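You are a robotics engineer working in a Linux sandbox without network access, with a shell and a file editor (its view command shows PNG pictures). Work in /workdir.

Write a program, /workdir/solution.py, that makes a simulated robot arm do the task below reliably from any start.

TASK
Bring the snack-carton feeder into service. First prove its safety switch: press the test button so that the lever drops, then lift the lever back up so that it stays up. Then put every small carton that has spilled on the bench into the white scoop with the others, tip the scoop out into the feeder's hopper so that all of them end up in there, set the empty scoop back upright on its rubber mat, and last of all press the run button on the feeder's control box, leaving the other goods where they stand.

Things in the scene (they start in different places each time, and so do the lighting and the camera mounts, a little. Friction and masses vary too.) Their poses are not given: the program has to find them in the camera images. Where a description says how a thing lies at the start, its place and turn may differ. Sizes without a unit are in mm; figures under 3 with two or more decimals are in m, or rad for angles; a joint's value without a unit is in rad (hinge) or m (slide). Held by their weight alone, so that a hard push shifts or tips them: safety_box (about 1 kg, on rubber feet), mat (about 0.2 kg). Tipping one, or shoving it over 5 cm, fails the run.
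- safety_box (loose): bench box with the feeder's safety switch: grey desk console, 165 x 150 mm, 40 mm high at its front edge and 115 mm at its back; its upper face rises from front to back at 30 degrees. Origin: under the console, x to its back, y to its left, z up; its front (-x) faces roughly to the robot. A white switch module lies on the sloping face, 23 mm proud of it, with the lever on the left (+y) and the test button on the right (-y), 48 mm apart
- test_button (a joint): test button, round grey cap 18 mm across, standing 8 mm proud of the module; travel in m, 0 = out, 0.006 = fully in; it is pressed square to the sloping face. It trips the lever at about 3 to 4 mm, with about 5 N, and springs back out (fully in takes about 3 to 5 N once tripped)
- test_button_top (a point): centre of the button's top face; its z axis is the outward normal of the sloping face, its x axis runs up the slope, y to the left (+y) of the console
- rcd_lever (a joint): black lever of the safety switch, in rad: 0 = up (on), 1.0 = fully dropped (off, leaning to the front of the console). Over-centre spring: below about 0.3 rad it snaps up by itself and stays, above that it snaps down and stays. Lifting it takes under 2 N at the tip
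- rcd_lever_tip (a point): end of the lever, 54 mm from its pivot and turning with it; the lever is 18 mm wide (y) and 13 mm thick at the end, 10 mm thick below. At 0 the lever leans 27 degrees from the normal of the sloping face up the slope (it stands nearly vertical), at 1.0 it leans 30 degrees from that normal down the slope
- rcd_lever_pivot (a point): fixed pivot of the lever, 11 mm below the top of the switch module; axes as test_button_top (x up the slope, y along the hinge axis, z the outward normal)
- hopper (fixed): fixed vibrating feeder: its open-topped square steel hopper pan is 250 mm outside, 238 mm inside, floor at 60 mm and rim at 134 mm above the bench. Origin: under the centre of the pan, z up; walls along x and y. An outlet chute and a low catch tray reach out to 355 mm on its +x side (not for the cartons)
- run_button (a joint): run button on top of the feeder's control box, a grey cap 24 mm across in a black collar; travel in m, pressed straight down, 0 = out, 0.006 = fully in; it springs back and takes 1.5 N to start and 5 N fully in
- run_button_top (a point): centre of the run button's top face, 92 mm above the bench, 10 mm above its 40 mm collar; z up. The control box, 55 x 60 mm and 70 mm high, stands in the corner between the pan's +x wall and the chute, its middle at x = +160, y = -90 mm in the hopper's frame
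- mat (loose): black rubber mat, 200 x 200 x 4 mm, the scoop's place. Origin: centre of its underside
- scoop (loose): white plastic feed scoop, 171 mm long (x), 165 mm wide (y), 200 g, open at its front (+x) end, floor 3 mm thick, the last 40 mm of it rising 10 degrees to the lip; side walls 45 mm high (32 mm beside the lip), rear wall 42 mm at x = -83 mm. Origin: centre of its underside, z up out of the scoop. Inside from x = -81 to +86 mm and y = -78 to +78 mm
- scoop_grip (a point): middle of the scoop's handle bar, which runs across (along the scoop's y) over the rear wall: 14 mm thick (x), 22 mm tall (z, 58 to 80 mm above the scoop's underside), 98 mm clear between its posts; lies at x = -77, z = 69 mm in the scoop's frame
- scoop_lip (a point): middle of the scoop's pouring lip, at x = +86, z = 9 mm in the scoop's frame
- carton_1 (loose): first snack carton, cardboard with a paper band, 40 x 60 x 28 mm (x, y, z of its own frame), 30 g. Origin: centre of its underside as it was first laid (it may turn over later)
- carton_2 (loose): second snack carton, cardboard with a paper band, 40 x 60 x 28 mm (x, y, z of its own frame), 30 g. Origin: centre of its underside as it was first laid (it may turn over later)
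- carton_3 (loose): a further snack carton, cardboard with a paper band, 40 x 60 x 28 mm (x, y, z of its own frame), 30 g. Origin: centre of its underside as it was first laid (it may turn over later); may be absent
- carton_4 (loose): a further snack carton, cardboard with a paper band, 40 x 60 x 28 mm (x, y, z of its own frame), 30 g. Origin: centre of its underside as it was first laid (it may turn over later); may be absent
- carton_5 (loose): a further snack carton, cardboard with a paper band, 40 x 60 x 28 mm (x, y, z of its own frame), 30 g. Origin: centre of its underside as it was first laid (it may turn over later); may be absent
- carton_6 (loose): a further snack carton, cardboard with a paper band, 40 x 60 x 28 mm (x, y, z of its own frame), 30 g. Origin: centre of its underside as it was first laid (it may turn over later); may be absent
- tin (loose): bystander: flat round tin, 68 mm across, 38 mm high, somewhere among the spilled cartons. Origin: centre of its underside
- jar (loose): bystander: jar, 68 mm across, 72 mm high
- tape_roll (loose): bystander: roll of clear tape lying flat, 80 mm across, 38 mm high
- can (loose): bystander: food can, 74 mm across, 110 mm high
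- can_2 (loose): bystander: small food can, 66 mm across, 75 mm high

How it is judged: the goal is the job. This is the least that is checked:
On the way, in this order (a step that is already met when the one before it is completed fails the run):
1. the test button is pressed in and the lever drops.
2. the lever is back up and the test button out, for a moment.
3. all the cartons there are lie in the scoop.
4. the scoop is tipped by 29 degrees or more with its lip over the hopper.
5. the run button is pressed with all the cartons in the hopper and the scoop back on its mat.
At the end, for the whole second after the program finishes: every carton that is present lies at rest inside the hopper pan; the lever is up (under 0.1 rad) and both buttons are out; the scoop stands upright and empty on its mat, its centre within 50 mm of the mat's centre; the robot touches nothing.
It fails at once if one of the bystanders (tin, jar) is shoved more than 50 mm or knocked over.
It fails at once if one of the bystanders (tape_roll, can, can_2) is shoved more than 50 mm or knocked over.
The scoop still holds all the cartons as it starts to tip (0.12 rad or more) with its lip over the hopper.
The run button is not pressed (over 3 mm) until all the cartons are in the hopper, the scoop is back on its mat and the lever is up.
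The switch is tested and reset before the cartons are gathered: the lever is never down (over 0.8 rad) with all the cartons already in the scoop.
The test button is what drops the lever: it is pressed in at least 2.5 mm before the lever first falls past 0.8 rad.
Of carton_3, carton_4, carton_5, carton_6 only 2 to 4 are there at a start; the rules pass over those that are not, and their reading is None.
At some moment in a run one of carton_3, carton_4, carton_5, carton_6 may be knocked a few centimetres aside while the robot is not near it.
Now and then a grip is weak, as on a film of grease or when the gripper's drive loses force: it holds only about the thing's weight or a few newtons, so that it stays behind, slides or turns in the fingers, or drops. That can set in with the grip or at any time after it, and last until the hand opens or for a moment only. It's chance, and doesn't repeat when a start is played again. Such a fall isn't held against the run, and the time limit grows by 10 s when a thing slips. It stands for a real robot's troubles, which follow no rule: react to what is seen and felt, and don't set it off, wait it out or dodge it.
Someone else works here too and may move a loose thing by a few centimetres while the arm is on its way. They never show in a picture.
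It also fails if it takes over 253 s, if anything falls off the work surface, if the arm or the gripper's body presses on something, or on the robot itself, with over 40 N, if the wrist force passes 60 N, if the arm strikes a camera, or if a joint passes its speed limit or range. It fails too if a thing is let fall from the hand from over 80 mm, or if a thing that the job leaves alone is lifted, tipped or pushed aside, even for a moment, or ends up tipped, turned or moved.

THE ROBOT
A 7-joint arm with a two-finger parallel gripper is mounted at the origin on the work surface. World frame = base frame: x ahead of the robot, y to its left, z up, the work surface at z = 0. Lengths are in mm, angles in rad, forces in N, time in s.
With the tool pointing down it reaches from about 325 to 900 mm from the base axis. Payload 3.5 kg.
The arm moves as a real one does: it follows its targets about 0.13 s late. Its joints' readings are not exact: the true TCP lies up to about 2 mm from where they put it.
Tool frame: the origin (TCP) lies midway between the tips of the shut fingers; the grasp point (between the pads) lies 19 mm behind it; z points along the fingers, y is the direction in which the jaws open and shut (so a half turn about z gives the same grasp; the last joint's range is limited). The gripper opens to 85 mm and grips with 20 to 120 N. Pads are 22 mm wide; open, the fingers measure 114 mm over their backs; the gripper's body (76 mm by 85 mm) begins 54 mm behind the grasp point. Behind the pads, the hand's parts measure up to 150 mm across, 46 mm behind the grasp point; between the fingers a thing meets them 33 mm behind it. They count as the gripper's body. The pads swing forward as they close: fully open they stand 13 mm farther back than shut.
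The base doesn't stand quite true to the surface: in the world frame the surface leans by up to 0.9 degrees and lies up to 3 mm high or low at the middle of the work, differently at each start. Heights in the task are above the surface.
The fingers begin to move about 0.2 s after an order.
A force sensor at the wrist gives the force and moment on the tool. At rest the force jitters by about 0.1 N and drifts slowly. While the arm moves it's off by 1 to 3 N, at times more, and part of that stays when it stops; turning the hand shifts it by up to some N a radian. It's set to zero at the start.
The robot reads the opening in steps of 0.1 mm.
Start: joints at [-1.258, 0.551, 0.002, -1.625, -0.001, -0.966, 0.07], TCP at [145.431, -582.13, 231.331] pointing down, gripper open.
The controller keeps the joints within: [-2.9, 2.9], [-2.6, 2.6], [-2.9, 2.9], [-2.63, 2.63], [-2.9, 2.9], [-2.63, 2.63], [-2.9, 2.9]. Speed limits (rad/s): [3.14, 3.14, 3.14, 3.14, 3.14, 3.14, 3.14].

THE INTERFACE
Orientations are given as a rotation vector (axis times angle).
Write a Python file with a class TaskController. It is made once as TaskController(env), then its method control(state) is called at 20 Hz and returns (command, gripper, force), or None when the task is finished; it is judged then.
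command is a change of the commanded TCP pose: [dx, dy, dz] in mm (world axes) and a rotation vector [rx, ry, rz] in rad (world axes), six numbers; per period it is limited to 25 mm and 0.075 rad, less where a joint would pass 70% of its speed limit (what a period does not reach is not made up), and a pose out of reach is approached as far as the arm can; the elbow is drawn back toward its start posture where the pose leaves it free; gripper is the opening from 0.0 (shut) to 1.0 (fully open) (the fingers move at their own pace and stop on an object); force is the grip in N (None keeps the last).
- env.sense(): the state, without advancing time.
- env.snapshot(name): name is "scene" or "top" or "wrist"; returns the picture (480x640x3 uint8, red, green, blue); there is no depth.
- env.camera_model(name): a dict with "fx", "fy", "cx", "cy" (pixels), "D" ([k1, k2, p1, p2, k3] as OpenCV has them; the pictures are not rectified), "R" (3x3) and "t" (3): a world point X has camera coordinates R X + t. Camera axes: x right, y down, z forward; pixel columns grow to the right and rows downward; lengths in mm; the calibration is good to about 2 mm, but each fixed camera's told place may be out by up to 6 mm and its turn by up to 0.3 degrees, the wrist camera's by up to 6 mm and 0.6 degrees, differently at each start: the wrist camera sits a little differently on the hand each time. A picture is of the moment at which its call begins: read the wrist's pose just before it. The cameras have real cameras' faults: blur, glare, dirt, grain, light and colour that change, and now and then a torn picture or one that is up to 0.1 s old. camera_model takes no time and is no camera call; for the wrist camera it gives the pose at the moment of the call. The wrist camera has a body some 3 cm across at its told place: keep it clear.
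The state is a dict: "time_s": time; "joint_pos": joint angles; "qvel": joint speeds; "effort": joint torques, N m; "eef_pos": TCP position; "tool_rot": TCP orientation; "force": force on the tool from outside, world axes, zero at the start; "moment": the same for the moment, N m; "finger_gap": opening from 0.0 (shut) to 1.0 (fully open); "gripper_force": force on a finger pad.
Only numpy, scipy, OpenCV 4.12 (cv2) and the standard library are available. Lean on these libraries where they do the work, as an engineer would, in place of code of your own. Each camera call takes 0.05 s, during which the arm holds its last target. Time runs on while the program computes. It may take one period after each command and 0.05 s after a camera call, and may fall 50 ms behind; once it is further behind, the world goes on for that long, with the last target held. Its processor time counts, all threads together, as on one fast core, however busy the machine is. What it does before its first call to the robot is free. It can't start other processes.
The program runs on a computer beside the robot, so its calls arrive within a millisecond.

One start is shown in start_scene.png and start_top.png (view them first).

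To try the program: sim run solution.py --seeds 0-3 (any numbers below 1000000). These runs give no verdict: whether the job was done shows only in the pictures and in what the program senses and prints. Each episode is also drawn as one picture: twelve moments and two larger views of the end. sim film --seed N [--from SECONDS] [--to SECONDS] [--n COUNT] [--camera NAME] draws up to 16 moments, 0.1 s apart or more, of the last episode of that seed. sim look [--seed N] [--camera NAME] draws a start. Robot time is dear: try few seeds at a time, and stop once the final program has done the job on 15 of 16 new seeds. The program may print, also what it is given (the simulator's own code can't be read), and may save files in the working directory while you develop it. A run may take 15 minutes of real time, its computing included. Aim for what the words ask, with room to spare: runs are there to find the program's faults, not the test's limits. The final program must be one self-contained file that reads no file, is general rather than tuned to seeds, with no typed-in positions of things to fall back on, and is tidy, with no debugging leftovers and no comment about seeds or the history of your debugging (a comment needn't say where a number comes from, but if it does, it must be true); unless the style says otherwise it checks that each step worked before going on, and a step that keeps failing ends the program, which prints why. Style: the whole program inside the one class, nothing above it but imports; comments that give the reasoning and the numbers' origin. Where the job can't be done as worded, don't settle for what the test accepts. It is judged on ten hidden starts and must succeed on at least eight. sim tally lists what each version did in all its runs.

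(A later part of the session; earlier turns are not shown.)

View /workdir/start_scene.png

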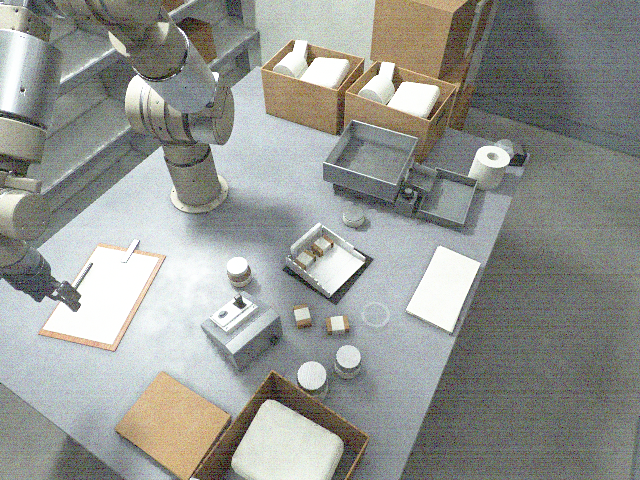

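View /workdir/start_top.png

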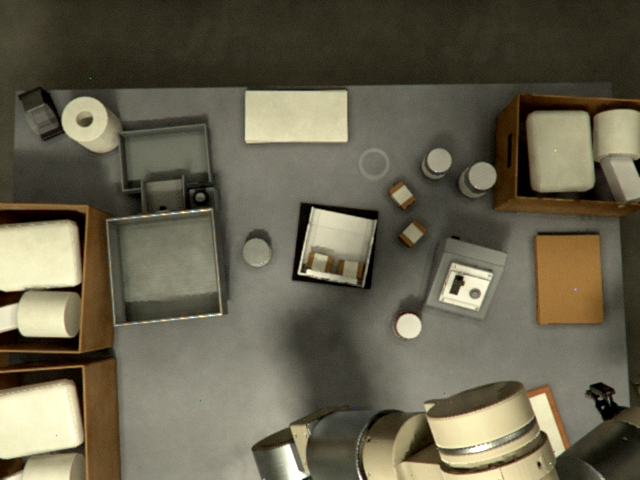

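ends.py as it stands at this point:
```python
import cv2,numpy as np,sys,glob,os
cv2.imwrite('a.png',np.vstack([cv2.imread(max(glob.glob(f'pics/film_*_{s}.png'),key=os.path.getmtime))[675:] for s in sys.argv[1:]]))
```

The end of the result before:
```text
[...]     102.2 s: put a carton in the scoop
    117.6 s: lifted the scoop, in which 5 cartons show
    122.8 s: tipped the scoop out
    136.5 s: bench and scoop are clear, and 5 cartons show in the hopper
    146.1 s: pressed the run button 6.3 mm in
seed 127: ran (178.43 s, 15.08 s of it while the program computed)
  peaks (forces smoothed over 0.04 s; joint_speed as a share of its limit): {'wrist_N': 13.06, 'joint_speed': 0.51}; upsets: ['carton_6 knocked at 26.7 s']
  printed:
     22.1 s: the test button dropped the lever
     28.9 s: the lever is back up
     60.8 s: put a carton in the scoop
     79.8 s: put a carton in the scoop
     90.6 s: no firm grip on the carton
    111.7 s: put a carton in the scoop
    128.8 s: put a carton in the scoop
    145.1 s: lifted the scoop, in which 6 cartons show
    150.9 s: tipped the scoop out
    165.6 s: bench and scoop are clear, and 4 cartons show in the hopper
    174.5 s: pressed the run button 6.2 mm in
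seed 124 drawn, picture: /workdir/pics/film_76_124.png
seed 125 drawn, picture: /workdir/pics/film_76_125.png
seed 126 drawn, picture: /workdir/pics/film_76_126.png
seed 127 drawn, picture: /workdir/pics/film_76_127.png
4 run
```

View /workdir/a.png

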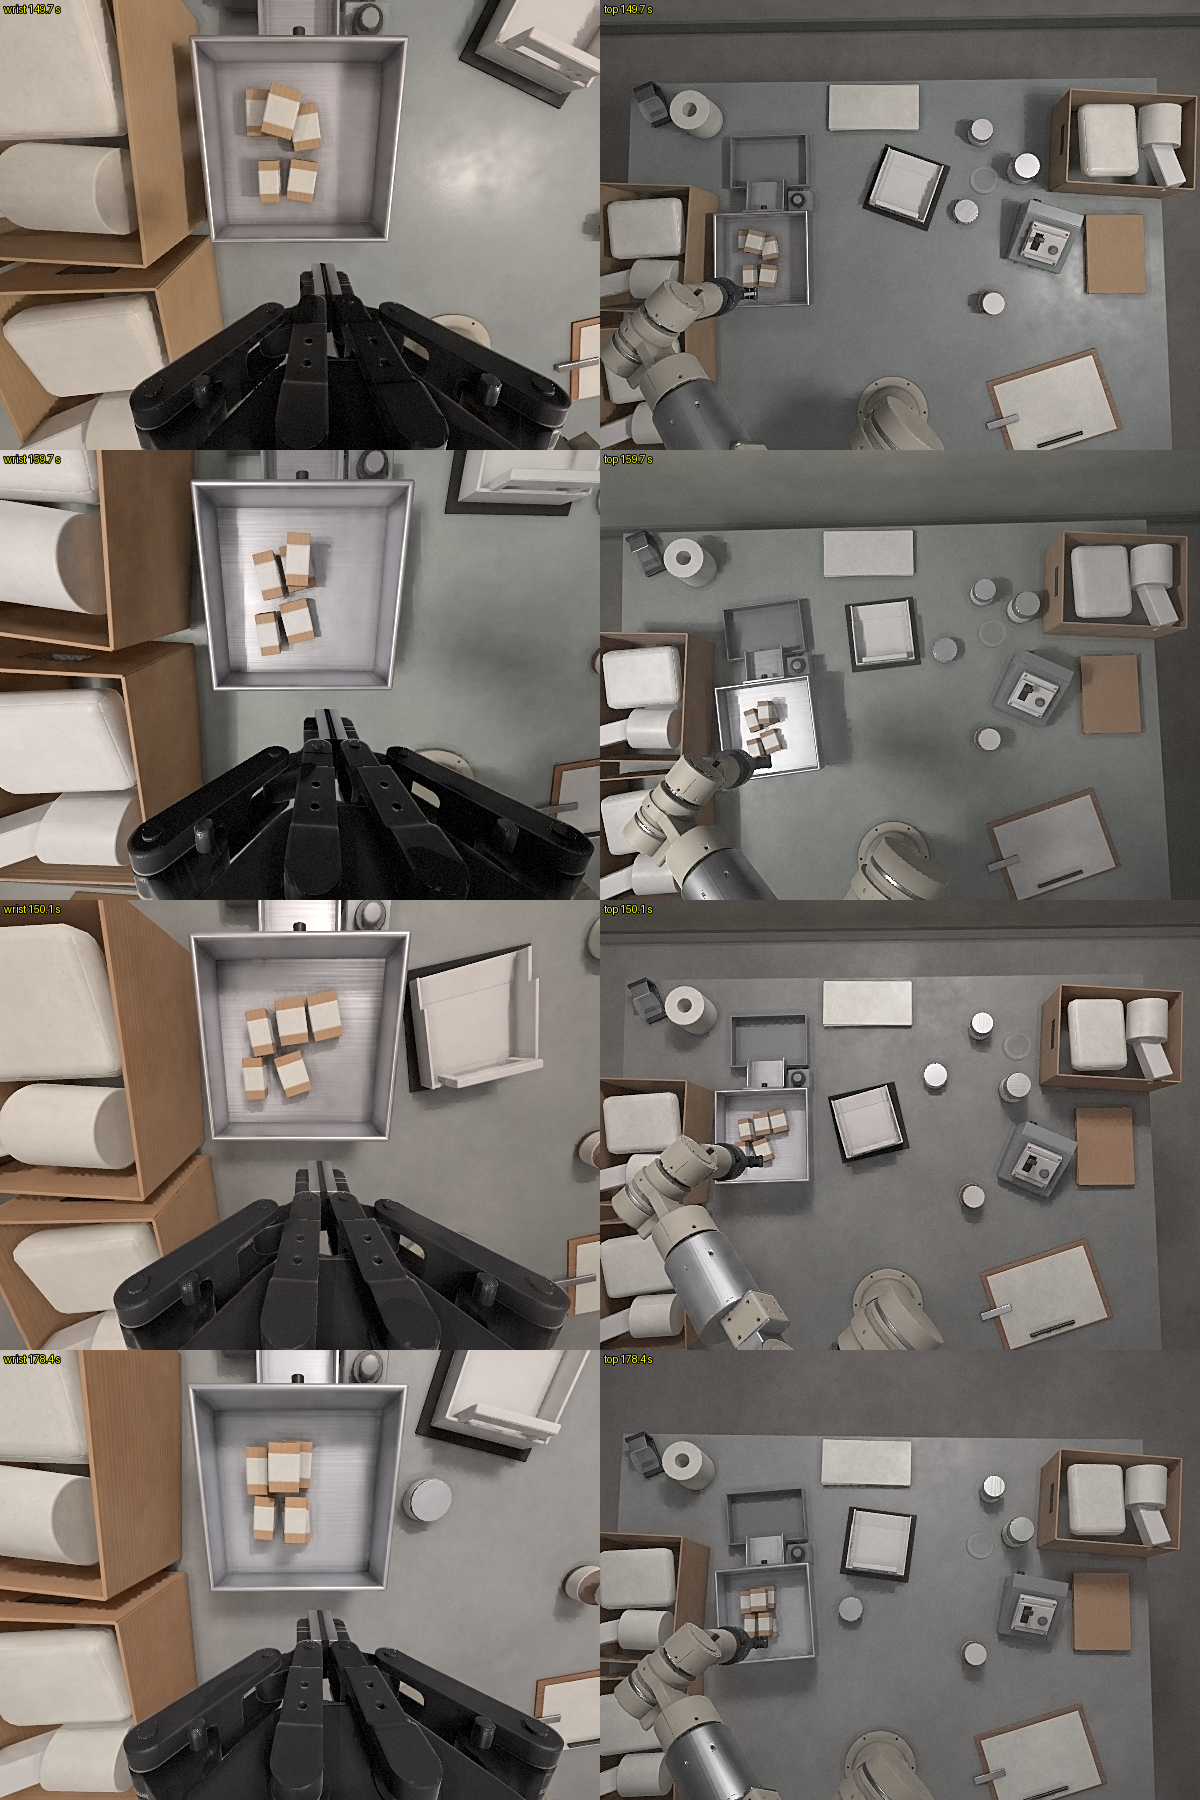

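```bash
cd /workdir && sim film --seed 127 --from 148.5 --to 168 --n 16 --camera wrist; cp $(ls -t pics/part*127.png|head -1) b.png; sim run solution.py --seeds 128-131 2>&1 | tee final/128.txt; python3 ends.py 128 129 130 131
```

View /workdir/b.png

View /workdir/a.png

```text
picture: /workdir/pics/part_7_127.png
seed 128: ran (150.28 s, 12.03 s of it while the program computed)
  peaks (forces smoothed over 0.04 s; joint_speed as a share of its limit): {'wrist_N': 13.13, 'joint_speed': 0.52}
  printed:
     22.5 s: the test button dropped the lever
     29.4 s: the lever is back up
     60.5 s: put a carton in the scoop
     81.9 s: put a carton in the scoop
    100.3 s: put a carton in the scoop
    116.7 s: lifted the scoop, in which 5 cartons show
    122.5 s: tipped the scoop out
    137.4 s: bench and scoop are clear, and 5 cartons show in the hopper
    146.3 s: pressed the run button 6.5 mm in
seed 129: ran (182.83 s, 15.48 s of it while the program computed)
  peaks (forces smoothed over 0.04 s; joint_speed as a share of its limit): {'wrist_N': 12.16, 'joint_speed': 0.54}; upsets: ['carton_6 knocked at 62.5 s']
  printed:
     22.3 s: the test button dropped the lever
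     29.0 s: the lever is back up
     61.5 s: put a carton in the scoop
     80.6 s: put a carton in the scoop
     93.2 s: no firm grip on the carton
    114.4 s: put a carton in the scoop
    135.5 s: put a carton in the scoop
    150.7 s: lifted the scoop, in which 6 cartons show
    155.9 s: tipped the scoop out
    169.8 s: bench and scoop are clear, and 5 cartons show in the hopper
    178.9 s: pressed the run button 6.3 mm in
seed 130: ran (153.1 s, 13.55 s of it while the program computed)
  peaks (forces smoothed over 0.04 s; joint_speed as a share of its limit): {'wrist_N': 13.04, 'joint_speed': 0.51}; upsets: ['carton_3 was moved 34 mm at 4.2 s', 'carton_3 knocked at 37.0 s']
  printed:
     22.0 s: the test button dropped the lever
     28.7 s: the lever is back up
     59.6 s: put a carton in the scoop
     79.0 s: put a carton in the scoop
     99.4 s: put a carton in the scoop
    120.6 s: lifted the scoop, in which 5 cartons show
    126.0 s: tipped the scoop out
    141.2 s: bench and scoop are clear, and 5 cartons show in the hopper
    149.2 s: pressed the run button 6.5 mm in
seed 131: ran (162.73 s, 13.88 s of it while the program computed)
  peaks (forces smoothed over 0.04 s; joint_speed as a share of its limit): {'wrist_N': 11.83, 'joint_speed': 0.65}; upsets: ['carton_4 knocked at 53.7 s']
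  printed:
     23.5 s: the test button dropped the lever
     30.2 s: the lever is back up
     50.0 s: no firm grip on the carton
     62.6 s: no firm grip on the carton
     88.1 s: put a carton in the scoop
    113.6 s: put a carton in the scoop
    129.3 s: lifted the scoop, in which 4 cartons show
    134.9 s: tipped the scoop out
    149.5 s: bench and scoop are clear, and 4 cartons show in the hopper
    158.8 s: pressed the run button 6.3 mm in
seed 128 drawn, picture: /workdir/pics/film_80_128.png
seed 129 drawn, picture: /workdir/pics/film_80_129.png
seed 130 drawn, picture: /workdir/pics/film_80_130.png
seed 131 drawn, picture: /workdir/pics/film_80_131.png
4 run
```

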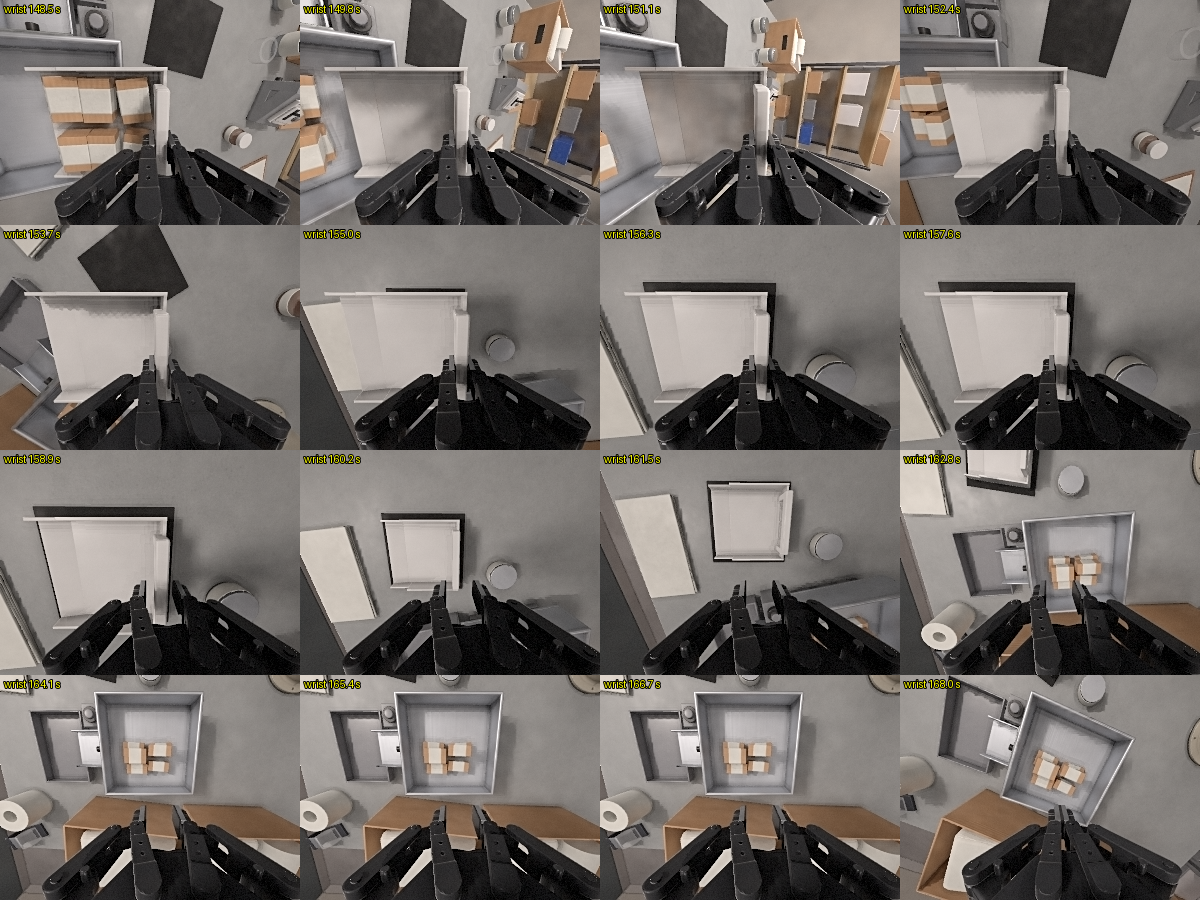

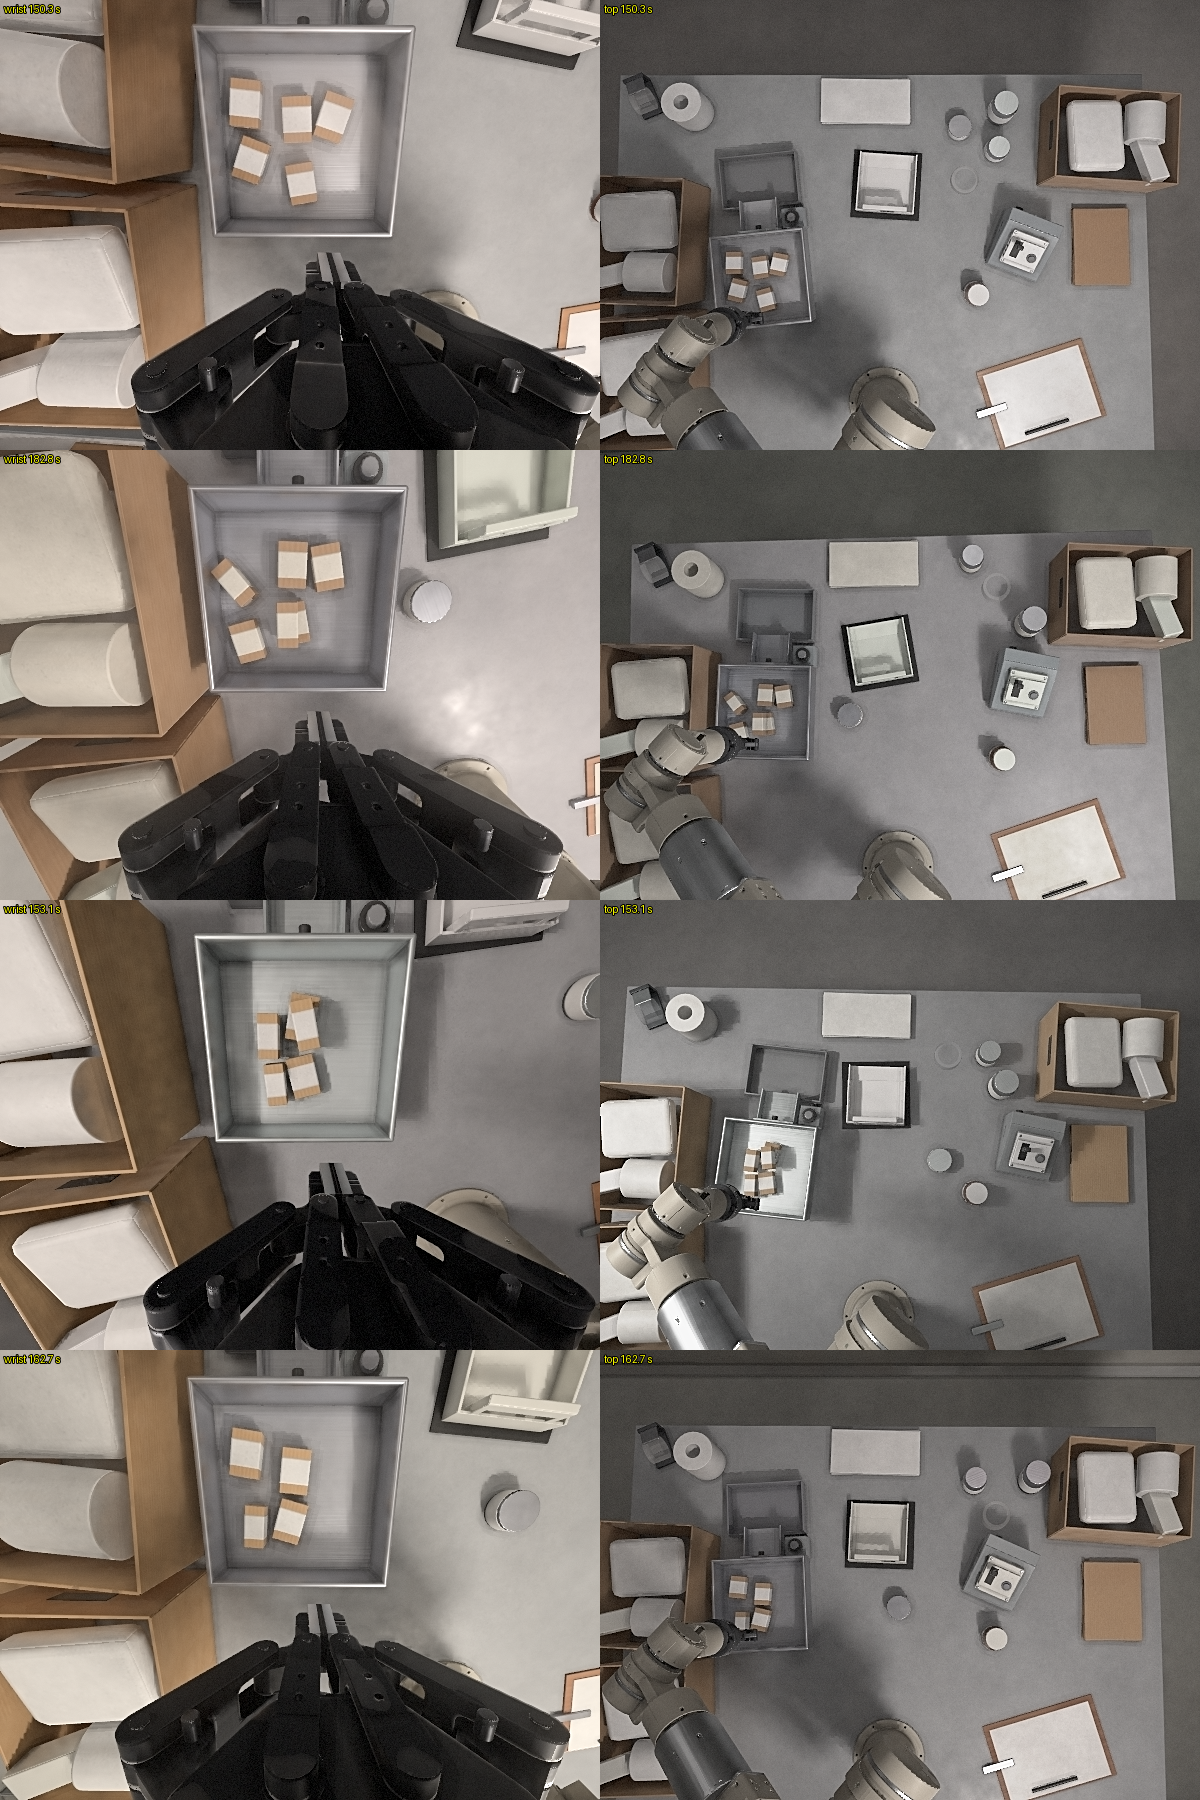

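```bash
cd /workdir && sim film --seed 131 --from 48.6 --to 51.8 --n 8 --camera wrist; cp $(ls -t pics/part*131.png|head -1) b1.png; sim film --seed 131 --from 61.2 --to 64.4 --n 8 --camera wrist; cp $(ls -t pics/part*131.png|head -1) b2.png; python3 -c "
import cv2,numpy as np; cv2.imwrite('b.png',np.vstack([cv2.imread('b1.png'),cv2.imread('b2.png')]))"; sim run solution.py --seeds 132-135 2>&1 | tee final/132.txt; python3 ends.py 132 133 134 135
```

View /workdir/b.png

View /workdir/a.png

```text
picture: /workdir/pics/part_8_131.png
picture: /workdir/pics/part_9_131.png
seed 132: ran (161.47 s, 14.47 s of it while the program computed)
  peaks (forces smoothed over 0.04 s; joint_speed as a share of its limit): {'wrist_N': 13.03, 'joint_speed': 0.64}
  printed:
     22.9 s: the test button dropped the lever
     30.0 s: the lever is back up
     59.1 s: put a carton in the scoop
     80.4 s: put a carton in the scoop
     95.6 s: the scoop is slipping
    129.0 s: lifted the scoop, in which 4 cartons show
    134.4 s: tipped the scoop out
    148.6 s: bench and scoop are clear, and 4 cartons show in the hopper
    157.5 s: pressed the run button 6.3 mm in
seed 133: ran (175.66 s, 15.31 s of it while the program computed)
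  peaks (forces smoothed over 0.04 s; joint_speed as a share of its limit): {'wrist_N': 13.6, 'joint_speed': 0.65}; upsets: ['carton_3 was moved 21 mm at 30.5 s']
  printed:
     22.5 s: the test button dropped the lever
     29.6 s: the lever is back up
     61.6 s: put a carton in the scoop
     83.2 s: put a carton in the scoop
    104.9 s: put a carton in the scoop
    126.6 s: put a carton in the scoop
    142.8 s: lifted the scoop, in which 6 cartons show
    148.6 s: tipped the scoop out
    162.5 s: bench and scoop are clear, and 4 cartons show in the hopper
    171.7 s: pressed the run button 6.4 mm in
seed 134: ran (152.18 s, 12.13 s of it while the program computed)
  peaks (forces smoothed over 0.04 s; joint_speed as a share of its limit): {'wrist_N': 12.69, 'joint_speed': 0.48}; upsets: ['carton_4 knocked at 8.5 s', 'carton_3 was moved 31 mm at 23.9 s']
  printed:
     23.0 s: the test button dropped the lever
     29.8 s: the lever is back up
     62.5 s: put a carton in the scoop
     83.1 s: put a carton in the scoop
    104.9 s: put a carton in the scoop
    120.5 s: lifted the scoop, in which 5 cartons show
    126.2 s: tipped the scoop out
    139.4 s: bench and scoop are clear, and 4 cartons show in the hopper
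    148.2 s: pressed the run button 6.6 mm in
seed 135: ran (177.05 s, 16.65 s of it while the program computed)
  peaks (forces smoothed over 0.04 s; joint_speed as a share of its limit): {'wrist_N': 14.14, 'joint_speed': 0.64}; upsets: ['carton_4 knocked at 37.7 s']
  printed:
     22.9 s: the test button dropped the lever
     30.1 s: the lever is back up
     63.4 s: put a carton in the scoop
     86.5 s: put a carton in the scoop
    106.8 s: put a carton in the scoop
    126.5 s: put a carton in the scoop
    143.3 s: lifted the scoop, in which 6 cartons show
    149.1 s: tipped the scoop out
    163.4 s: bench and scoop are clear, and 5 cartons show in the hopper
    173.1 s: pressed the run button 6.3 mm in
seed 132 drawn, picture: /workdir/pics/film_84_132.png
seed 133 drawn, picture: /workdir/pics/film_84_133.png
seed 134 drawn, picture: /workdir/pics/film_84_134.png
seed 135 drawn, picture: /workdir/pics/film_84_135.png
4 run
```

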